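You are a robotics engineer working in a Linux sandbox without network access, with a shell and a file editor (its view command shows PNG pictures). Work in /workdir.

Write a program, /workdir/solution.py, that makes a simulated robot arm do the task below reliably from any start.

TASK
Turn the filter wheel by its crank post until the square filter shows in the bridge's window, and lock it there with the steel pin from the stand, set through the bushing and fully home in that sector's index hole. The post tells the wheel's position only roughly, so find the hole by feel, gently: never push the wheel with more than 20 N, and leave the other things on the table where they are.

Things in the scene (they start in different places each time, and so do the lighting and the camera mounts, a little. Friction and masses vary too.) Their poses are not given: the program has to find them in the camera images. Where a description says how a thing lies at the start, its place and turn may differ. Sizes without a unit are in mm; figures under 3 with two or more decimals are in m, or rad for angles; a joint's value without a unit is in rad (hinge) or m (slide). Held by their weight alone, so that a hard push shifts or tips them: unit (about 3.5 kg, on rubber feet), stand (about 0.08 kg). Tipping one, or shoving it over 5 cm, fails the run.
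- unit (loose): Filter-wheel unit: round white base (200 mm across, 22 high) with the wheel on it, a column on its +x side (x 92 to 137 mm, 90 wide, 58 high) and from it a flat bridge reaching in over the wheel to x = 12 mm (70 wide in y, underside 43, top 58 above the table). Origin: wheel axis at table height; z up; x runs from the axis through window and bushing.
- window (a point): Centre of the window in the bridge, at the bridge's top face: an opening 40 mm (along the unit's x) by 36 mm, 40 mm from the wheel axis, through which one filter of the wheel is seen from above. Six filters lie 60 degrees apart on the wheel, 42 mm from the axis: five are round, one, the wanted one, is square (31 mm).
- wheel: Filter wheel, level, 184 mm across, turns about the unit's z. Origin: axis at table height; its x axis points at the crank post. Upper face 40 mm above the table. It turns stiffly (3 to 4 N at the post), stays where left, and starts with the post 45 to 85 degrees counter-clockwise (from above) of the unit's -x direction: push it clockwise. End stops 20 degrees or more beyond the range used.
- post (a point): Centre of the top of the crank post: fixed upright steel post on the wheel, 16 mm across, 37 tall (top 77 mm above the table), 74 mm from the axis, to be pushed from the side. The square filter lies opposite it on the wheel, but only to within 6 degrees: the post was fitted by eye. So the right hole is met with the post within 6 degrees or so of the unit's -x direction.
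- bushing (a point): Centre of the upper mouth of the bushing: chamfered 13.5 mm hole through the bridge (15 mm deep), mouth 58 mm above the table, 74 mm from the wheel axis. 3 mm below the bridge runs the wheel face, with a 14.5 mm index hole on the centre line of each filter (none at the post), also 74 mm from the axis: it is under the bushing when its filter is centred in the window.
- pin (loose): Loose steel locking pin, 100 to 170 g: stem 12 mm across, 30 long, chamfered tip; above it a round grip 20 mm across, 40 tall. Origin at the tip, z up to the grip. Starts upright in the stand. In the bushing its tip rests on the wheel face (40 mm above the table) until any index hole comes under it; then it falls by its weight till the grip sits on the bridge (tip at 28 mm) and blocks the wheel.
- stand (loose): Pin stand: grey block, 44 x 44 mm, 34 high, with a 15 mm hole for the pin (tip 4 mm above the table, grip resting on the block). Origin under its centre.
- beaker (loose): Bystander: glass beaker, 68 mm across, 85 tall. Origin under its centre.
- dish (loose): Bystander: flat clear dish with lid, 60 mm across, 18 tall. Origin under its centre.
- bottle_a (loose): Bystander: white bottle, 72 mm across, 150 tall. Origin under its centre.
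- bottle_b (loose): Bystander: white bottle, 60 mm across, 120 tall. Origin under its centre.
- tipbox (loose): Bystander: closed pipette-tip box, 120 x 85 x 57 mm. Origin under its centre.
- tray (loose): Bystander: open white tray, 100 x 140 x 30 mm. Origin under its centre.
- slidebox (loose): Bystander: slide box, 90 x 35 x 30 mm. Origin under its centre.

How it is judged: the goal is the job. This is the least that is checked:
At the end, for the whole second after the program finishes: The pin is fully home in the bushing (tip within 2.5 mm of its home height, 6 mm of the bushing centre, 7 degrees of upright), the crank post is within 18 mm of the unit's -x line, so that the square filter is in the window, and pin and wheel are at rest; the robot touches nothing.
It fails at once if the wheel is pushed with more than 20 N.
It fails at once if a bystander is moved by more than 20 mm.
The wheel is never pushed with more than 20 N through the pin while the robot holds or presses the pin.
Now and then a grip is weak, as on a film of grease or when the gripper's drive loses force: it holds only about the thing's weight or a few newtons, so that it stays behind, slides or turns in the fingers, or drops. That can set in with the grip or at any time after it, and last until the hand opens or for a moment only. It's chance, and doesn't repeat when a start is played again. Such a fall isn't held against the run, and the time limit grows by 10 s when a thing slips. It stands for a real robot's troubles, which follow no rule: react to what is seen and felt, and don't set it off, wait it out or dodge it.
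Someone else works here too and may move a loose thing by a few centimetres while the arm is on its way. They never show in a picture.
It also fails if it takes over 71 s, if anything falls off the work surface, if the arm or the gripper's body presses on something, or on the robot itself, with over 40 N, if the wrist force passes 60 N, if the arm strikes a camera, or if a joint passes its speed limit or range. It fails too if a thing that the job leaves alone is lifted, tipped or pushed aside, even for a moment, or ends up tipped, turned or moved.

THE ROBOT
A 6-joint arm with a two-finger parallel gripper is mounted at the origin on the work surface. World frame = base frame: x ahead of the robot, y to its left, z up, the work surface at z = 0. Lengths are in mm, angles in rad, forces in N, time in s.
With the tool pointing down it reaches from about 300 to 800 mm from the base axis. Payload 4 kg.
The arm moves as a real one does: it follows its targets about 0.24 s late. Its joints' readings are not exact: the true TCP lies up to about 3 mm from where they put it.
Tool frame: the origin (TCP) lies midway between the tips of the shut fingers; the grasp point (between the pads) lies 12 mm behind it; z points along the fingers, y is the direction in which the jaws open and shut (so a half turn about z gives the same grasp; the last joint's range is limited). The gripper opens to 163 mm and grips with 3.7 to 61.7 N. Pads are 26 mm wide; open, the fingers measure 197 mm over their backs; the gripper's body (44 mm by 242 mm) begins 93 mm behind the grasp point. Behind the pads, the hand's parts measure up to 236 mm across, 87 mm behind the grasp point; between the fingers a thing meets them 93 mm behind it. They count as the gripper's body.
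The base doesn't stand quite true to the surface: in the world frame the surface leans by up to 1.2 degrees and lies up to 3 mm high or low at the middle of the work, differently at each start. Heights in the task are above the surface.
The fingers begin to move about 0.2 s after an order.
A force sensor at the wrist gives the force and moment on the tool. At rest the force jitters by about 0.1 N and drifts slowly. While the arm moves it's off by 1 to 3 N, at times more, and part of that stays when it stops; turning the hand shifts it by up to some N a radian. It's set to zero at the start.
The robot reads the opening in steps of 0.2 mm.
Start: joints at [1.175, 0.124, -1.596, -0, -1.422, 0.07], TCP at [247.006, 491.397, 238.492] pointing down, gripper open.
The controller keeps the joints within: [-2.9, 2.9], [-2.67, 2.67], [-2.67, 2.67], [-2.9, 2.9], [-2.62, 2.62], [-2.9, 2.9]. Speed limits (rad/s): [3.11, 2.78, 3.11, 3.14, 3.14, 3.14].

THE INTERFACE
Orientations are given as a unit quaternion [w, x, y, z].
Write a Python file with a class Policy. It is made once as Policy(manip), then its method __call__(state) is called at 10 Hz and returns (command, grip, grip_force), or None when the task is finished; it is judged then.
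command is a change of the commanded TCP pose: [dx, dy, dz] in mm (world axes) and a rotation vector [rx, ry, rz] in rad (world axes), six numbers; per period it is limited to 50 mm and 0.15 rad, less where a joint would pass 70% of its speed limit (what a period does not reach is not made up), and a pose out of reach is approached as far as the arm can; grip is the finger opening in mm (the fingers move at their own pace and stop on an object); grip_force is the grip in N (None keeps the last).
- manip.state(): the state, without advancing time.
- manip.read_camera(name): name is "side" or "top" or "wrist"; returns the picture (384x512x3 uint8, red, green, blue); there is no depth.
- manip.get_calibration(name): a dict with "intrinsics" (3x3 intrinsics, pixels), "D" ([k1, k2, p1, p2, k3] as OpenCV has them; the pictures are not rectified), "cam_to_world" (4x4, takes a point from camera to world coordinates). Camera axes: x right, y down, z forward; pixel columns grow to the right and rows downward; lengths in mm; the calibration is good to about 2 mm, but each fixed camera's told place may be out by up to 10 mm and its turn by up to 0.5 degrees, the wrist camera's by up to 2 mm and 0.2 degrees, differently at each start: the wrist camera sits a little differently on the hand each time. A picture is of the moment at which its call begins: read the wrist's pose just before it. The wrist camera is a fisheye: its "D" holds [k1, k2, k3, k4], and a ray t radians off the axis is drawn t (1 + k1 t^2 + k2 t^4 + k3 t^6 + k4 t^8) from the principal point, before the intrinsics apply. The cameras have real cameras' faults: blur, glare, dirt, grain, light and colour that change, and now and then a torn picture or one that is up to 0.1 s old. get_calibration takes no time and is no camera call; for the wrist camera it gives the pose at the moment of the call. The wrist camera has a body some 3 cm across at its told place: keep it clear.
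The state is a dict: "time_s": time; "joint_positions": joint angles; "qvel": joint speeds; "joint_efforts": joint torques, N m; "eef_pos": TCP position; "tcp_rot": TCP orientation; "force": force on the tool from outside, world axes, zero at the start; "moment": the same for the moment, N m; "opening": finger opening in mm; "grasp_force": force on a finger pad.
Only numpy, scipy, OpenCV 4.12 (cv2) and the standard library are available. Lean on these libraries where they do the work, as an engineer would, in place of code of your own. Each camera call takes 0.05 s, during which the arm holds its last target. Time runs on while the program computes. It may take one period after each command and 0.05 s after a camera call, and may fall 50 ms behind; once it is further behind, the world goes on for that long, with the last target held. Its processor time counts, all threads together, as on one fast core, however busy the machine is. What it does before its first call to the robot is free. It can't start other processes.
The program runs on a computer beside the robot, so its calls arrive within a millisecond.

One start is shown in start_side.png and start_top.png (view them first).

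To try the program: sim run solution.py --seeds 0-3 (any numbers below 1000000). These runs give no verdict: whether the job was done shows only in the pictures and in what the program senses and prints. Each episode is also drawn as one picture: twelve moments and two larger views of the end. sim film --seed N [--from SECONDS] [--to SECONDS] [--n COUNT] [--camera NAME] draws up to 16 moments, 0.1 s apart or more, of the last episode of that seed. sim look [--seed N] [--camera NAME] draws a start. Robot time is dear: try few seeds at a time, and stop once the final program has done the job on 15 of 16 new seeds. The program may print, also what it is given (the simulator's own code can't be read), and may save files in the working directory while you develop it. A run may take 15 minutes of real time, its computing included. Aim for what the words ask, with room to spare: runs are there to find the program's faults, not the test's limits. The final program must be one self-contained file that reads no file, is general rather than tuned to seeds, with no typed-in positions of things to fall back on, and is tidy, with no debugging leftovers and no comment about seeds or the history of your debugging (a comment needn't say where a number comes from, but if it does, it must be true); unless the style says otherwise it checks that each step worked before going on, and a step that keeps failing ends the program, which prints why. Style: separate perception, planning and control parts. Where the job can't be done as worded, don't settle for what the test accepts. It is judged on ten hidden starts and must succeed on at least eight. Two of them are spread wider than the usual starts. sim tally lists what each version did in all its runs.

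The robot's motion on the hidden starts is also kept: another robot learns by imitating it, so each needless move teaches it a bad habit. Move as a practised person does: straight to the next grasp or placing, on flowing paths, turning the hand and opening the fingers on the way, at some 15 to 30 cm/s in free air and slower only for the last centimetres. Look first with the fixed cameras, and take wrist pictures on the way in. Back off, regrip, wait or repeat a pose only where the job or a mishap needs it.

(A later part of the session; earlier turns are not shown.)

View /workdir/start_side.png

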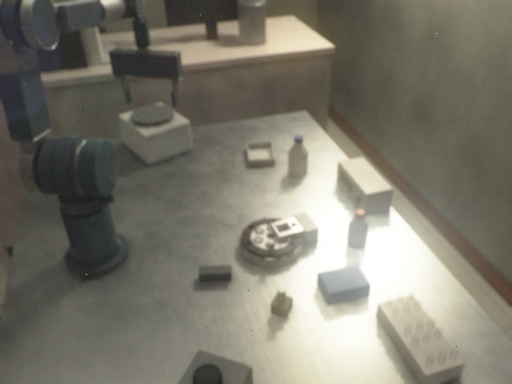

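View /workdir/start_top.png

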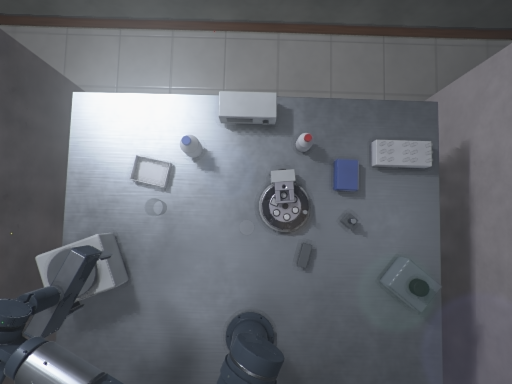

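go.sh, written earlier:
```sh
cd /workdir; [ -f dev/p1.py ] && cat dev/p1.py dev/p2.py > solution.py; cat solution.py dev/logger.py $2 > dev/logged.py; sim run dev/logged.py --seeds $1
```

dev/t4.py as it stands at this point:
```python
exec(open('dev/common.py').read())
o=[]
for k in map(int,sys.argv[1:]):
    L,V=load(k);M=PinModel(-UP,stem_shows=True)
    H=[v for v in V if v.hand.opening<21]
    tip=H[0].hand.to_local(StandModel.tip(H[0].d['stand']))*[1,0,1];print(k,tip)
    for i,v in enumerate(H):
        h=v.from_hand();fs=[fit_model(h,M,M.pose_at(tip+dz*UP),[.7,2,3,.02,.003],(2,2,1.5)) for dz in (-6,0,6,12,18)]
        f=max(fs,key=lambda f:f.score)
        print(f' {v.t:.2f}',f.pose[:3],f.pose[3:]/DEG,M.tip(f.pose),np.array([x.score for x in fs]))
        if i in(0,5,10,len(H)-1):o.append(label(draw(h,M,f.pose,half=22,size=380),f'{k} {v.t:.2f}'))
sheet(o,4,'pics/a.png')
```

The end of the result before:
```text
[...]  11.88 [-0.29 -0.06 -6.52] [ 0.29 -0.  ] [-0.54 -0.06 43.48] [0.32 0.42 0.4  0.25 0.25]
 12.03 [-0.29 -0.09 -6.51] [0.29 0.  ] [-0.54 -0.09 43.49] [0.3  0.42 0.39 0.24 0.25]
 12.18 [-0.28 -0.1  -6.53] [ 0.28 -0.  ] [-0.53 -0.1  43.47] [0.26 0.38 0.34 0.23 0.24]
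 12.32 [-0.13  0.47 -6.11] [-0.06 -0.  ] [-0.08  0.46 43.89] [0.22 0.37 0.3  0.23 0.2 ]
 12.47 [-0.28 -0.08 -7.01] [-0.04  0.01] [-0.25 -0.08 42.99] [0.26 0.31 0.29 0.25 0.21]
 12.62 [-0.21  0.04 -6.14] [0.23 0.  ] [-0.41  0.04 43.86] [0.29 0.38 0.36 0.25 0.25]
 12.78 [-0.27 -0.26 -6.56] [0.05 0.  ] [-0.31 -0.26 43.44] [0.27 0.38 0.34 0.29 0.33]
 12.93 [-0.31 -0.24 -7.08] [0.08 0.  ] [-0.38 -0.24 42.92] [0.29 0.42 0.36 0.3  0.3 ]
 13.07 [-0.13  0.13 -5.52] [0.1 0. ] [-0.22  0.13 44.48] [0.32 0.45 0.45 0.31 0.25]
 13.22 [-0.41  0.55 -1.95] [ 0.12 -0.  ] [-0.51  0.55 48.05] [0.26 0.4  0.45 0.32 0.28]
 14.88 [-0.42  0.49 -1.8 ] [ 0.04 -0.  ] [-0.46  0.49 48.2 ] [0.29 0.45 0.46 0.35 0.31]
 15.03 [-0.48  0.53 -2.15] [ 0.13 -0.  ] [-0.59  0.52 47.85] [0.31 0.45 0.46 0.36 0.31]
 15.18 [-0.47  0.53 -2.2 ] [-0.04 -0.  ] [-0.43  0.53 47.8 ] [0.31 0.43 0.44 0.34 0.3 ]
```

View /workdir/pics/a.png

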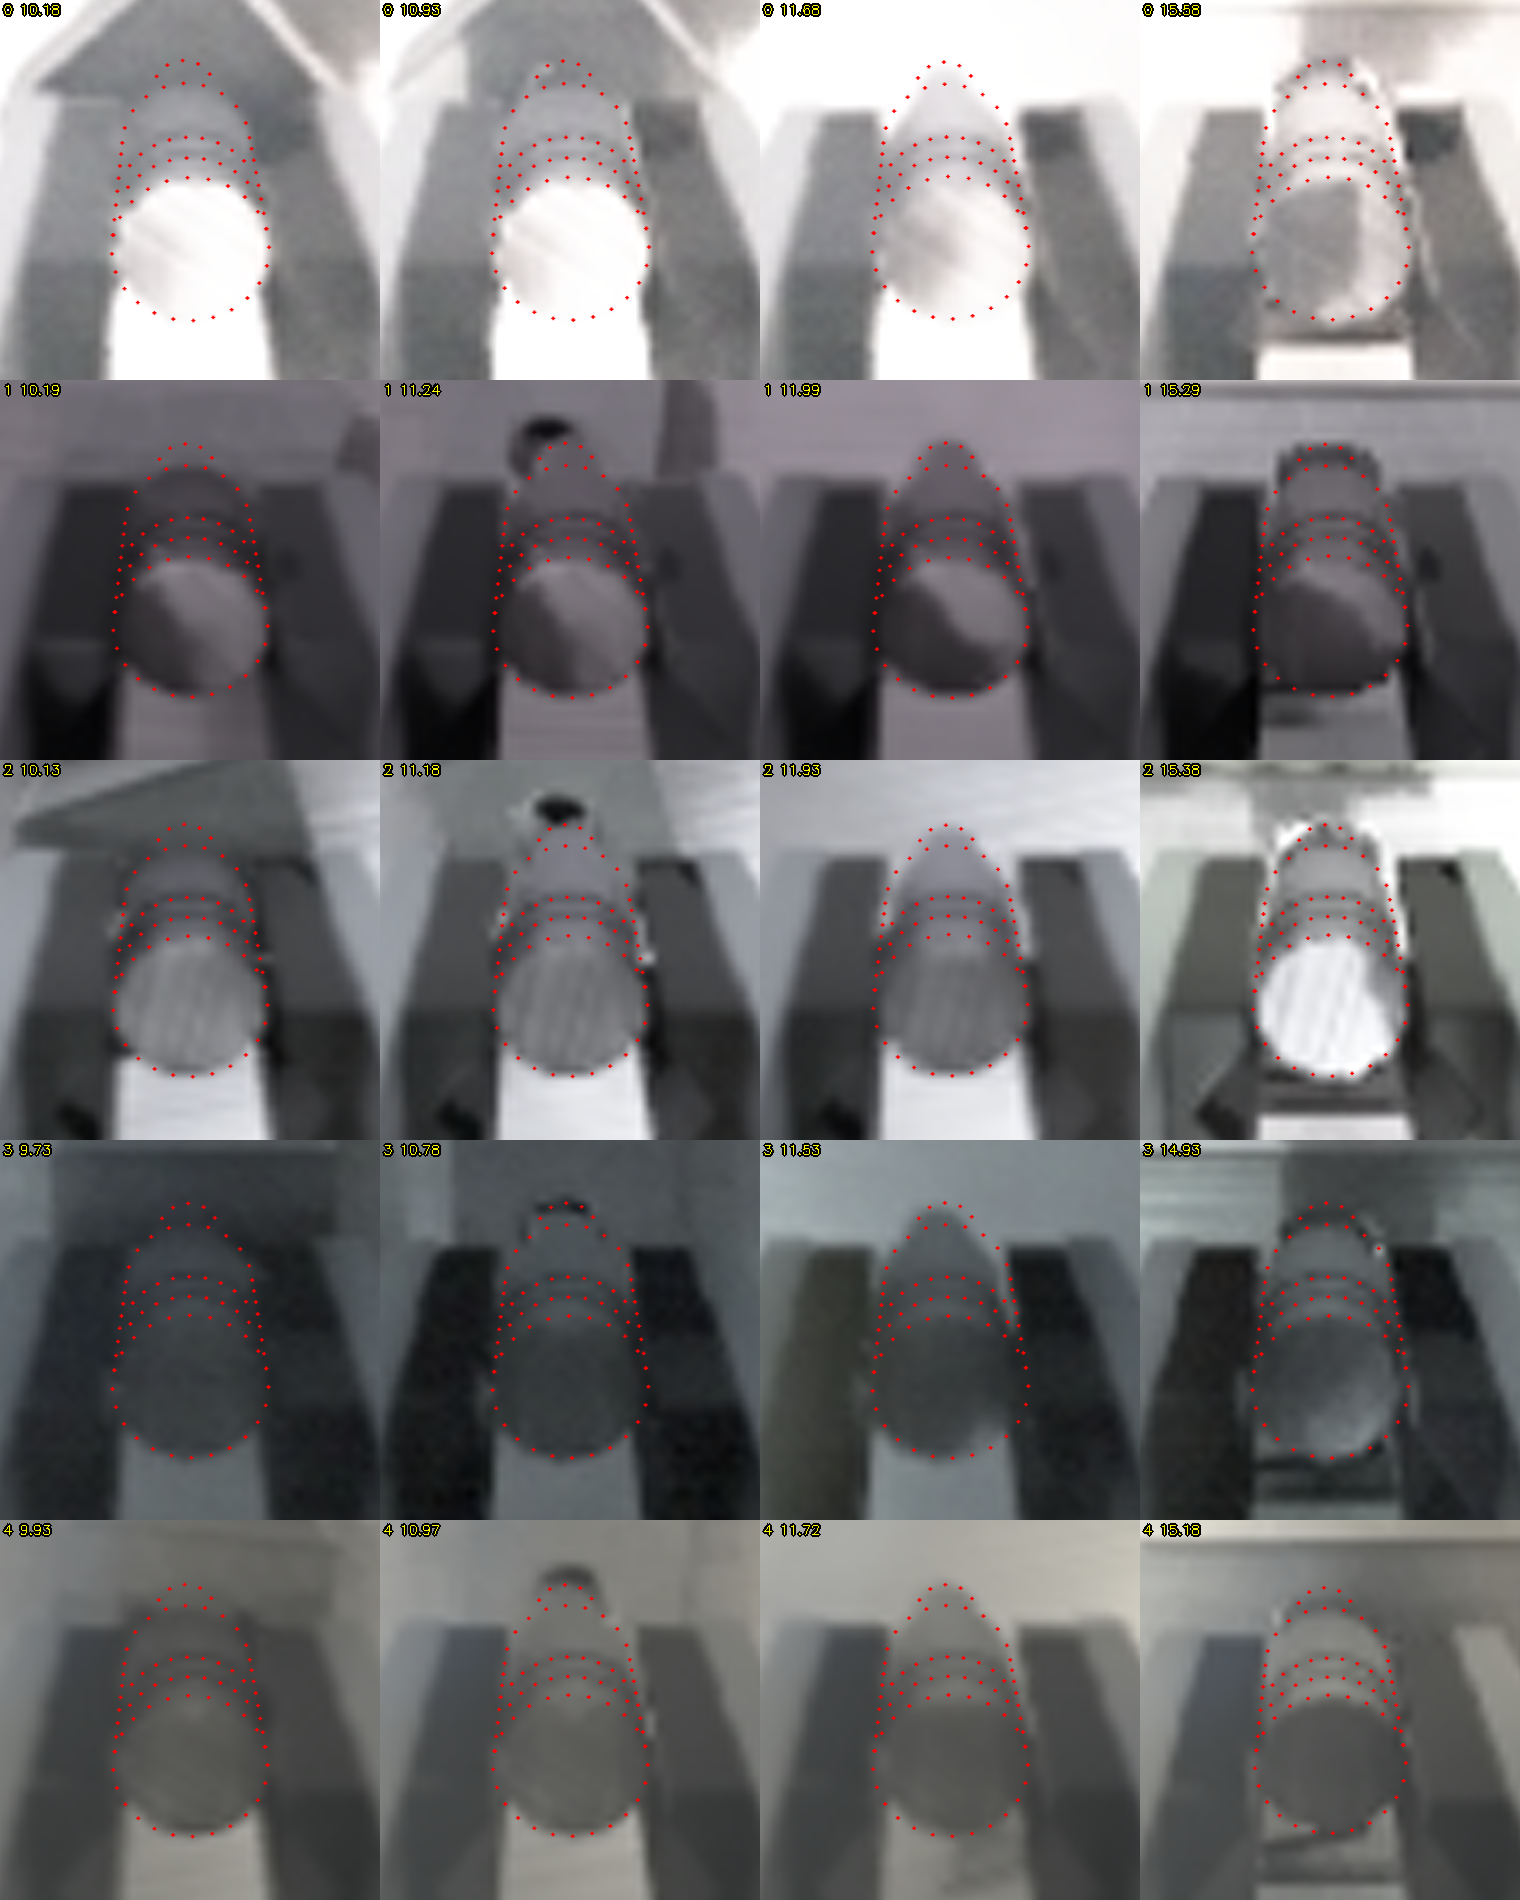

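```bash
cd /workdir; cat > dev/drop.py <<'E'
def _run(self):
    arm=self.arm
    self.look_around()
    self.unit.pose[:2]-=[8,4];self.first_sight=self.first_sight+np.r_[8,4,0,0,0,0,0]
    yield from arm.travel(lambda:Pose(np.r_[self.stands[0][:2]*.5+self.unit.pose[:2]*.5,150],pointing_down(0)));arm.opening=48
    yield from self.pick_pin()
    g=Pose(bushing_mouth(self.unit.pose)+62*UP,pointing_down(0));cut=[]
    def w(left):
        cut.append(left)
        if left<cut[0]*(0.3+0.45*((self.unit.pose[0]*7)%1)) and arm.opening==0 and len(cut)>0: arm.opening=30
        arm.look()
        return arm.hand.opening>28
    yield from arm.travel(lambda:g,rise=45,summit=150,watch=w)
    arm.opening=48
    for i in range(5):
        yield from arm.hold(0.3,arm.look)
        arm.look_from('top',1);arm.look_from('side',1)
    p=raised(arm.target,40)
    yield from arm.approach(lambda:p,100,watch=lambda:arm.look() and None)
    yield from arm.hold(0.5,arm.look)
Job.run=_run
E
sh dev/go.sh 5-8 dev/drop.py
```

```text
seed 5: ran (11.9 s, 0.2 s of it while the program computed)
  peaks (forces smoothed over 0.04 s; joint_speed as a share of its limit): {'wrist_N': 7.51, 'joint_speed': 0.22}
  printed:
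    tip [-0.22246319  0.         43.65157107] 19.339
    log 6
seed 6: ran (14.52 s, 0.23 s of it while the program computed)
  peaks (forces smoothed over 0.04 s; joint_speed as a share of its limit): {'wrist_N': 2.22, 'joint_speed': 0.21}
  printed:
    tip [-0.15302726  0.         42.41150252] 19.339
    log 8
seed 7: ran (12.48 s, 0.23 s of it while the program computed)
  peaks (forces smoothed over 0.04 s; joint_speed as a share of its limit): {'wrist_N': 2.86, 'joint_speed': 0.2}
  printed:
    tip [-0.43802947  0.         43.45834097] 19.339
    log 7
seed 8: ran (11.37 s, 0.23 s of it while the program computed)
  peaks (forces smoothed over 0.04 s; joint_speed as a share of its limit): {'wrist_N': 2.76, 'joint_speed': 0.15}; upsets: ['unit was moved 16 mm at 2.4 s']
  printed:
    tip [-4.17381755e-02  0.00000000e+00  4.23786150e+01] 19.339
    log 5
seed 5 drawn, picture: /workdir/pics/film_11_5.png
seed 6 drawn, picture: /workdir/pics/film_11_6.png
seed 7 drawn, picture: /workdir/pics/film_11_7.png
seed 8 drawn, picture: /workdir/pics/film_11_8.png
4 run
```

```bash
cd /workdir; python3 -c "
exec(open('dev/common.py').read())
o=[]
for k in (5,6,7,8):
    L,V=load(k);T=[f for f in L['fixed'] if f['name']=='top'];S=[f for f in L['fixed'] if f['name']=='side']
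    t0=T[1]['t']
    for t in (t0-.3,t0+.3,t0+1.3,99):o.append(cv2.resize(crop(at(V,t),156,90,200,160,2),(400,320)))
    o.append(cv2.resize(S[-1]['im'][150:310,170:370,::-1],(400,320),interpolation=cv2.INTER_CUBIC))
sheet(o,5,'pics/a.png')
"
```

View /workdir/pics/a.png

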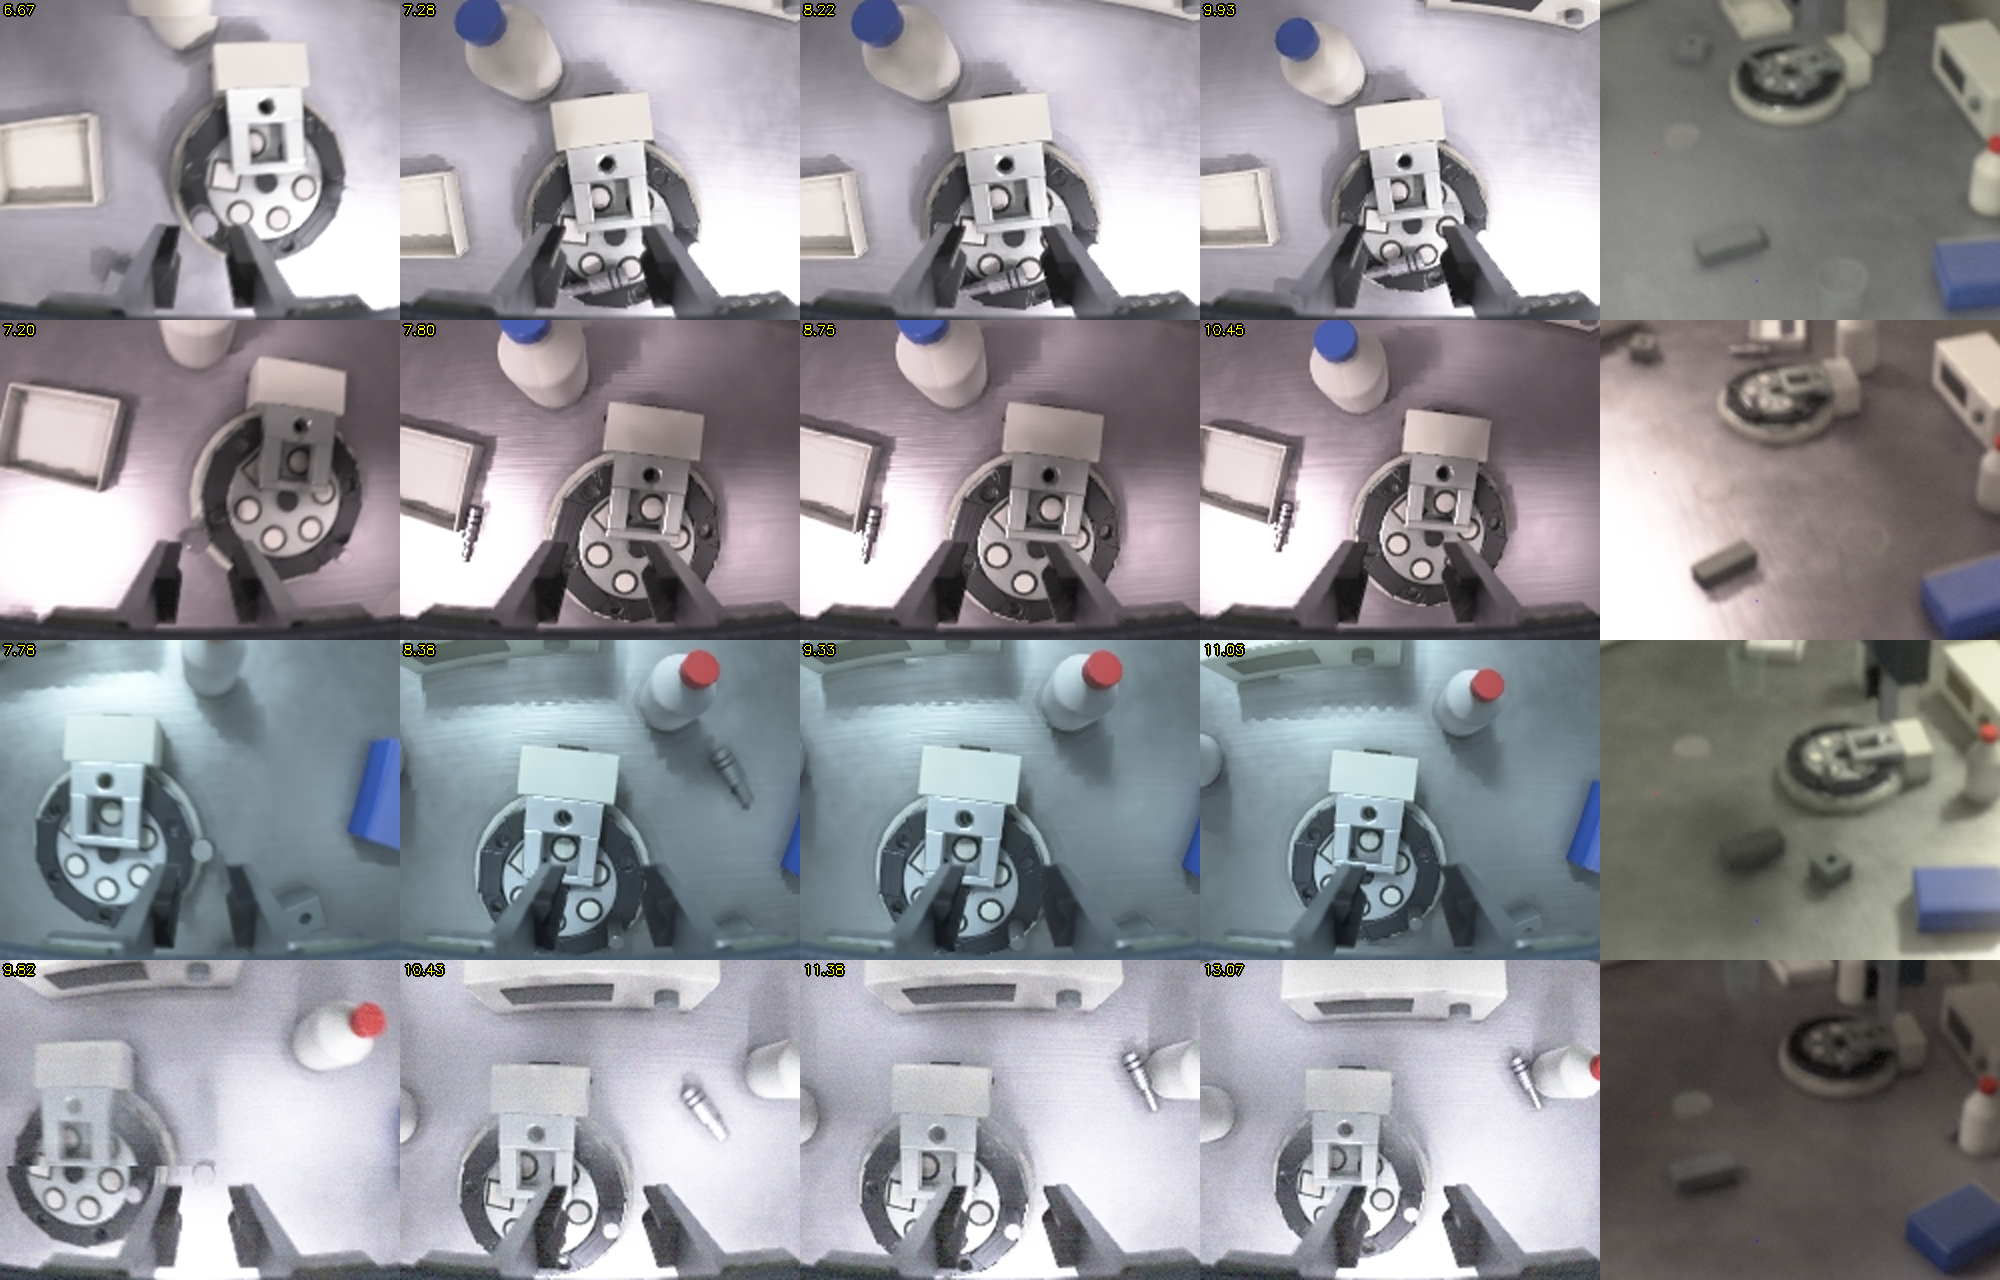

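```bash
cd /workdir; cat > dev/t5.py <<'E'
exec(open('dev/common.py').read())
o=[]
for k in map(int,sys.argv[1:]):
    L,V=load(k);M=PinModel();print(k)
    H=[v for v in V if v.t>15.6 or 5.5<v.t<6.3]
    for i,v in enumerate(H):
        u=fit_model(v,UnitModel,v.d['unit'][:7],UnitModel.LOOSE)
        fs=[fit_model(v,M,M.pose_at(UnitModel.point(u.pose,[74,0,z])),[1.2,1.2,1,.04,.04],(3,2,1.5)) for z in (40,28)]
        f=max(fs,key=lambda f:f.score)
        if i%2==0:print(f' {v.t:.2f}',v.phase[:22],round(u.score,2),round(u.pose[6]/DEG,1),np.array([x.score for x in fs]),M.tip(f.pose)-UnitModel.point(u.pose,[74,0,0]),f.pose[3:]/DEG)
        if i in(8,14,len(H)-5,len(H)-1):o.append(label(draw(v,M,f.pose,half=22,size=380),f'{k} {v.t:.2f}'))
sheet(o,4,'pics/a.png')
E
python3 dev/t5.py 1 2 3 4
```

View /workdir/pics/a.png

```text
1
 6.04 turn_wheel/hold 0.72 6.4 [0.14 0.16] [-0.2  -1.14 28.28] [0.37 0.49]
 16.04 straddle_post/travel 0.59 5.7 [0.37 0.32] [-0.02  0.35 40.04] [-0.89 -0.01]
 16.34 straddle_post/travel 0.65 6.2 [0.39 0.37] [-0.68 -0.27 40.03] [-0.31  1.15]
 16.64 straddle_post/travel 0.69 6.0 [0.35 0.32] [-1.54  0.33 39.93] [0.02 0.1 ]
 16.94 straddle_post/approach 0.73 6.3 [0.55 0.34] [-0.63 -0.15 39.89] [-0.61  0.85]
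 17.24 straddle_post/approach 0.74 6.2 [0.6 0.4] [-0.87 -0.78 39.88] [-0.42  1.57]
 17.54 straddle_post/approach 0.71 6.1 [0.63 0.42] [-1.06 -0.45 39.82] [-0.42  1.33]
 17.84 feel_for_hole 0.69 6.1 [0.63 0.43] [-1.18 -0.52 39.92] [-0.36  1.44]
 18.14 feel_for_hole 0.69 6.1 [0.63 0.46] [-0.41 -0.44 39.9 ] [-1.02  1.31]
 18.44 feel_for_hole 0.68 5.3 [0.31 0.41] [-0.43 -0.78 28.17] [0.34 1.65]
 18.74 feel_for_hole 0.7 2.2 [0.24 0.28] [-0.29 -0.31 28.09] [-0.14 -0.38]
 19.04 feel_for_hole 0.67 0.8 [0.2  0.62] [-1.21 -0.36 27.91] [-0.14 -0.13]
 19.34 feel_for_hole 0.67 -0.0 [0.2  0.63] [-1.07 -0.29 27.93] [-0.27 -0.14]
 19.64 feel_for_hole 0.68 -0.7 [0.27 0.61] [-0.98 -0.17 27.96] [-0.33 -0.58]
 19.94 feel_for_hole 0.68 -1.2 [0.31 0.63] [-1.   -0.51 27.99] [-0.28 -0.72]
 20.24 feel_for_hole 0.69 -1.8 [0.31 0.62] [-1.12 -0.98 27.98] [-0.15 -0.46]
 20.54 feel_for_hole/hold 0.68 -2.0 [0.31 0.62] [-1.17 -1.07 28.01] [-0.09 -0.2 ]
 21.64 hold 0.74 -2.0 [0.26 0.57] [-1.13 -0.79 27.89] [ 0.03 -0.57]
2
 5.88 turn_wheel/hold 0.74 8.1 [0.15 0.19] [-0.71 -0.45 27.84] [0.32 0.39]
 16.03 straddle_post/travel 0.64 8.1 [0.64 0.46] [ 0.57  0.13 39.97] [-0.51  0.13]
 16.33 straddle_post/travel 0.65 9.6 [0.61 0.5 ] [-0.39  0.49 40.06] [ 0.48 -0.23]
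 16.63 straddle_post/travel 0.67 8.0 [0.55 0.53] [ 0.63  0.29 40.01] [-0.21 -0.2 ]
 16.93 straddle_post/approach 0.75 8.0 [0.58 0.48] [ 0.16  0.04 40.17] [0.45 0.27]
 17.23 straddle_post/approach 0.75 8.0 [0.54 0.3 ] [ 0.87 -0.47 40.31] [0.07 0.32]
 17.53 straddle_post/approach 0.71 7.9 [0.61 0.3 ] [ 1.02 -0.27 40.37] [-0.07  0.09]
 17.83 feel_for_hole 0.7 7.9 [0.68 0.35] [ 0.88 -0.33 40.49] [0.11 0.24]
 18.13 feel_for_hole 0.71 7.9 [0.66 0.33] [ 0.82 -0.52 40.44] [0.14 0.44]
 18.43 feel_for_hole 0.71 6.4 [0.68 0.3 ] [ 0.87 -0.8  40.63] [0.53 0.65]
 18.73 feel_for_hole 0.72 3.4 [0.22 0.22] [-0.34 -0.35 40.08] [0.58 0.24]
 19.03 feel_for_hole 0.72 1.8 [0.2  0.21] [ 0.44  0.77 28.  ] [-0.26 -0.46]
 19.33 feel_for_hole 0.71 0.9 [0.28 0.55] [ 0.24 -0.12 28.46] [1.13 0.66]
 19.63 feel_for_hole 0.72 0.2 [0.29 0.57] [ 0.33  0.13 28.47] [1.03 0.35]
 19.93 feel_for_hole 0.72 -0.5 [0.31 0.56] [ 0.13  0.14 28.39] [1.11 0.22]
 20.23 feel_for_hole 0.73 -1.2 [0.31 0.56] [ 0.18  0.4  28.47] [ 1.02 -0.54]
 20.53 feel_for_hole 0.71 -1.9 [0.31 0.57] [-0.03 -0.42 28.5 ] [1.16 0.12]
 20.83 feel_for_hole/hold 0.73 -2.1 [0.3  0.58] [ 0.3   0.34 28.46] [ 0.96 -0.36]
 21.93 hold 0.76 -2.0 [0.32 0.46] [ 0.08 -0.01 28.34] [ 1.02 -0.32]
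3
 5.83 turn_wheel/hold 0.69 8.4 [0.11 0.19] [ 0.71 -0.27 28.03] [-0.23 -0.09]
 15.73 straddle_post/travel 0.62 9.1 [0.43 0.41] [ 1.13 -1.22 39.83] [0.39 0.6 ]
 16.03 straddle_post/travel 0.68 8.6 [0.4  0.39] [ 0.6  0.6 40. ] [-0.23 -0.3 ]
 16.33 straddle_post/travel 0.72 8.7 [0.46 0.38] [ 0.07 -0.86 40.18] [1.5  0.77]
 16.63 straddle_post/approach 0.73 8.6 [0.36 0.35] [ 0.19 -0.43 39.96] [ 0.24 -0.19]
 16.93 straddle_post/approach 0.71 8.6 [0.39 0.35] [ 0.51 -0.43 39.82] [-0.46 -0.24]
 17.23 feel_for_hole 0.67 8.6 [0.33 0.36] [ 1.28 -0.37 28.08] [-0.6  -0.29]
 17.53 feel_for_hole 0.67 8.6 [0.35 0.35] [ 1.08 -0.45 28.  ] [-0.67 -0.3 ]
 17.83 feel_for_hole 0.67 8.6 [0.32 0.37] [ 1.4  -0.71 28.01] [-0.96 -0.25]
 18.13 feel_for_hole 0.66 5.2 [0.59 0.31] [ 1.33 -0.76 40.71] [0.49 1.13]
 18.43 feel_for_hole 0.68 1.8 [0.21 0.18] [ 0.64 -0.23 40.12] [ 0.17 -0.1 ]
 18.73 feel_for_hole 0.67 0.6 [0.37 0.62] [ 0.16 -0.43 28.56] [1.37 0.34]
 19.03 feel_for_hole 0.67 -0.2 [0.36 0.61] [ 0.22 -0.48 28.53] [1.25 0.37]
 19.33 feel_for_hole 0.53 0.4 [0.38 0.62] [ 0.25 -0.5  28.55] [1.2  0.34]
 19.63 feel_for_hole 0.47 6.4 [0.4  0.63] [ 0.34 -1.16 28.55] [1.31 0.16]
 19.93 feel_for_hole 0.47 10.6 [0.39 0.64] [ 0.34 -1.33 28.58] [1.3  0.64]
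 20.23 feel_for_hole/hold 0.67 -2.2 [0.39 0.6 ] [ 0.29 -1.36 28.55] [1.3  0.94]
 21.33 hold 0.74 -2.1 [0.36 0.58] [ 0.57 -1.26 28.44] [1.24 0.9 ]
4
 5.88 turn_wheel/hold 0.69 11.1 [0.12 0.16] [ 0.64  0.39 28.25] [ 0.05 -0.41]
 15.82 straddle_post/travel 0.59 10.9 [0.4  0.24] [-0.56 -0.57 40.07] [-0.12 -0.75]
 16.12 straddle_post/travel 0.69 11.2 [0.33 0.3 ] [-0.31 -0.66 39.98] [-0.02 -0.46]
 16.43 straddle_post/travel 0.69 11.3 [0.19 0.16] [-0.51 -0.51 40.01] [-0.07 -0.41]
 16.73 straddle_post/approach 0.72 11.1 [0.41 0.22] [-0.4  -0.54 40.02] [-0.5  -0.84]
 17.02 straddle_post/approach 0.73 11.1 [0.53 0.25] [-0.08 -0.9  40.12] [-0.37 -0.79]
 17.32 straddle_post/approach 0.7 11.1 [0.63 0.4 ] [-0.06 -1.18 40.21] [-0.71 -0.82]
 17.62 feel_for_hole 0.67 10.9 [0.67 0.44] [-0.22 -1.21 40.27] [-0.63 -0.79]
 17.93 feel_for_hole 0.66 10.9 [0.64 0.3 ] [-0.31 -1.09 40.31] [-0.39 -0.81]
 18.23 feel_for_hole 0.66 9.0 [0.63 0.28] [-0.2  -1.05 40.53] [ 0.02 -0.73]
 18.52 feel_for_hole 0.66 4.7 [0.3  0.19] [ 0.66 -0.28 40.24] [-0.41  0.33]
 18.82 feel_for_hole 0.49 9.9 [0.22 0.21] [ 0.7   0.18 40.11] [-0.5   0.03]
 19.12 feel_for_hole 0.48 9.7 [0.34 0.58] [-0.49 -0.04 28.2 ] [ 0.21 -0.89]
 19.43 feel_for_hole 0.48 9.0 [0.35 0.59] [-0.49 -0.36 28.22] [ 0.22 -0.77]
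 19.73 feel_for_hole 0.48 9.2 [0.35 0.61] [-0.53 -0.54 28.21] [ 0.25 -0.64]
 20.02 feel_for_hole 0.46 10.0 [0.36 0.59] [-0.52 -0.64 28.19] [ 0.14 -0.76]
 20.32 feel_for_hole 0.47 13.4 [0.35 0.61] [-0.7  -1.35 28.28] [ 0.31 -0.66]
 20.62 feel_for_hole/hold 0.67 -2.2 [0.35 0.62] [-0.68 -1.4  28.29] [0.49 0.11]
 21.73 hold 0.73 -2.2 [0.28 0.51] [-0.33 -1.29 28.16] [0.16 0.01]
```

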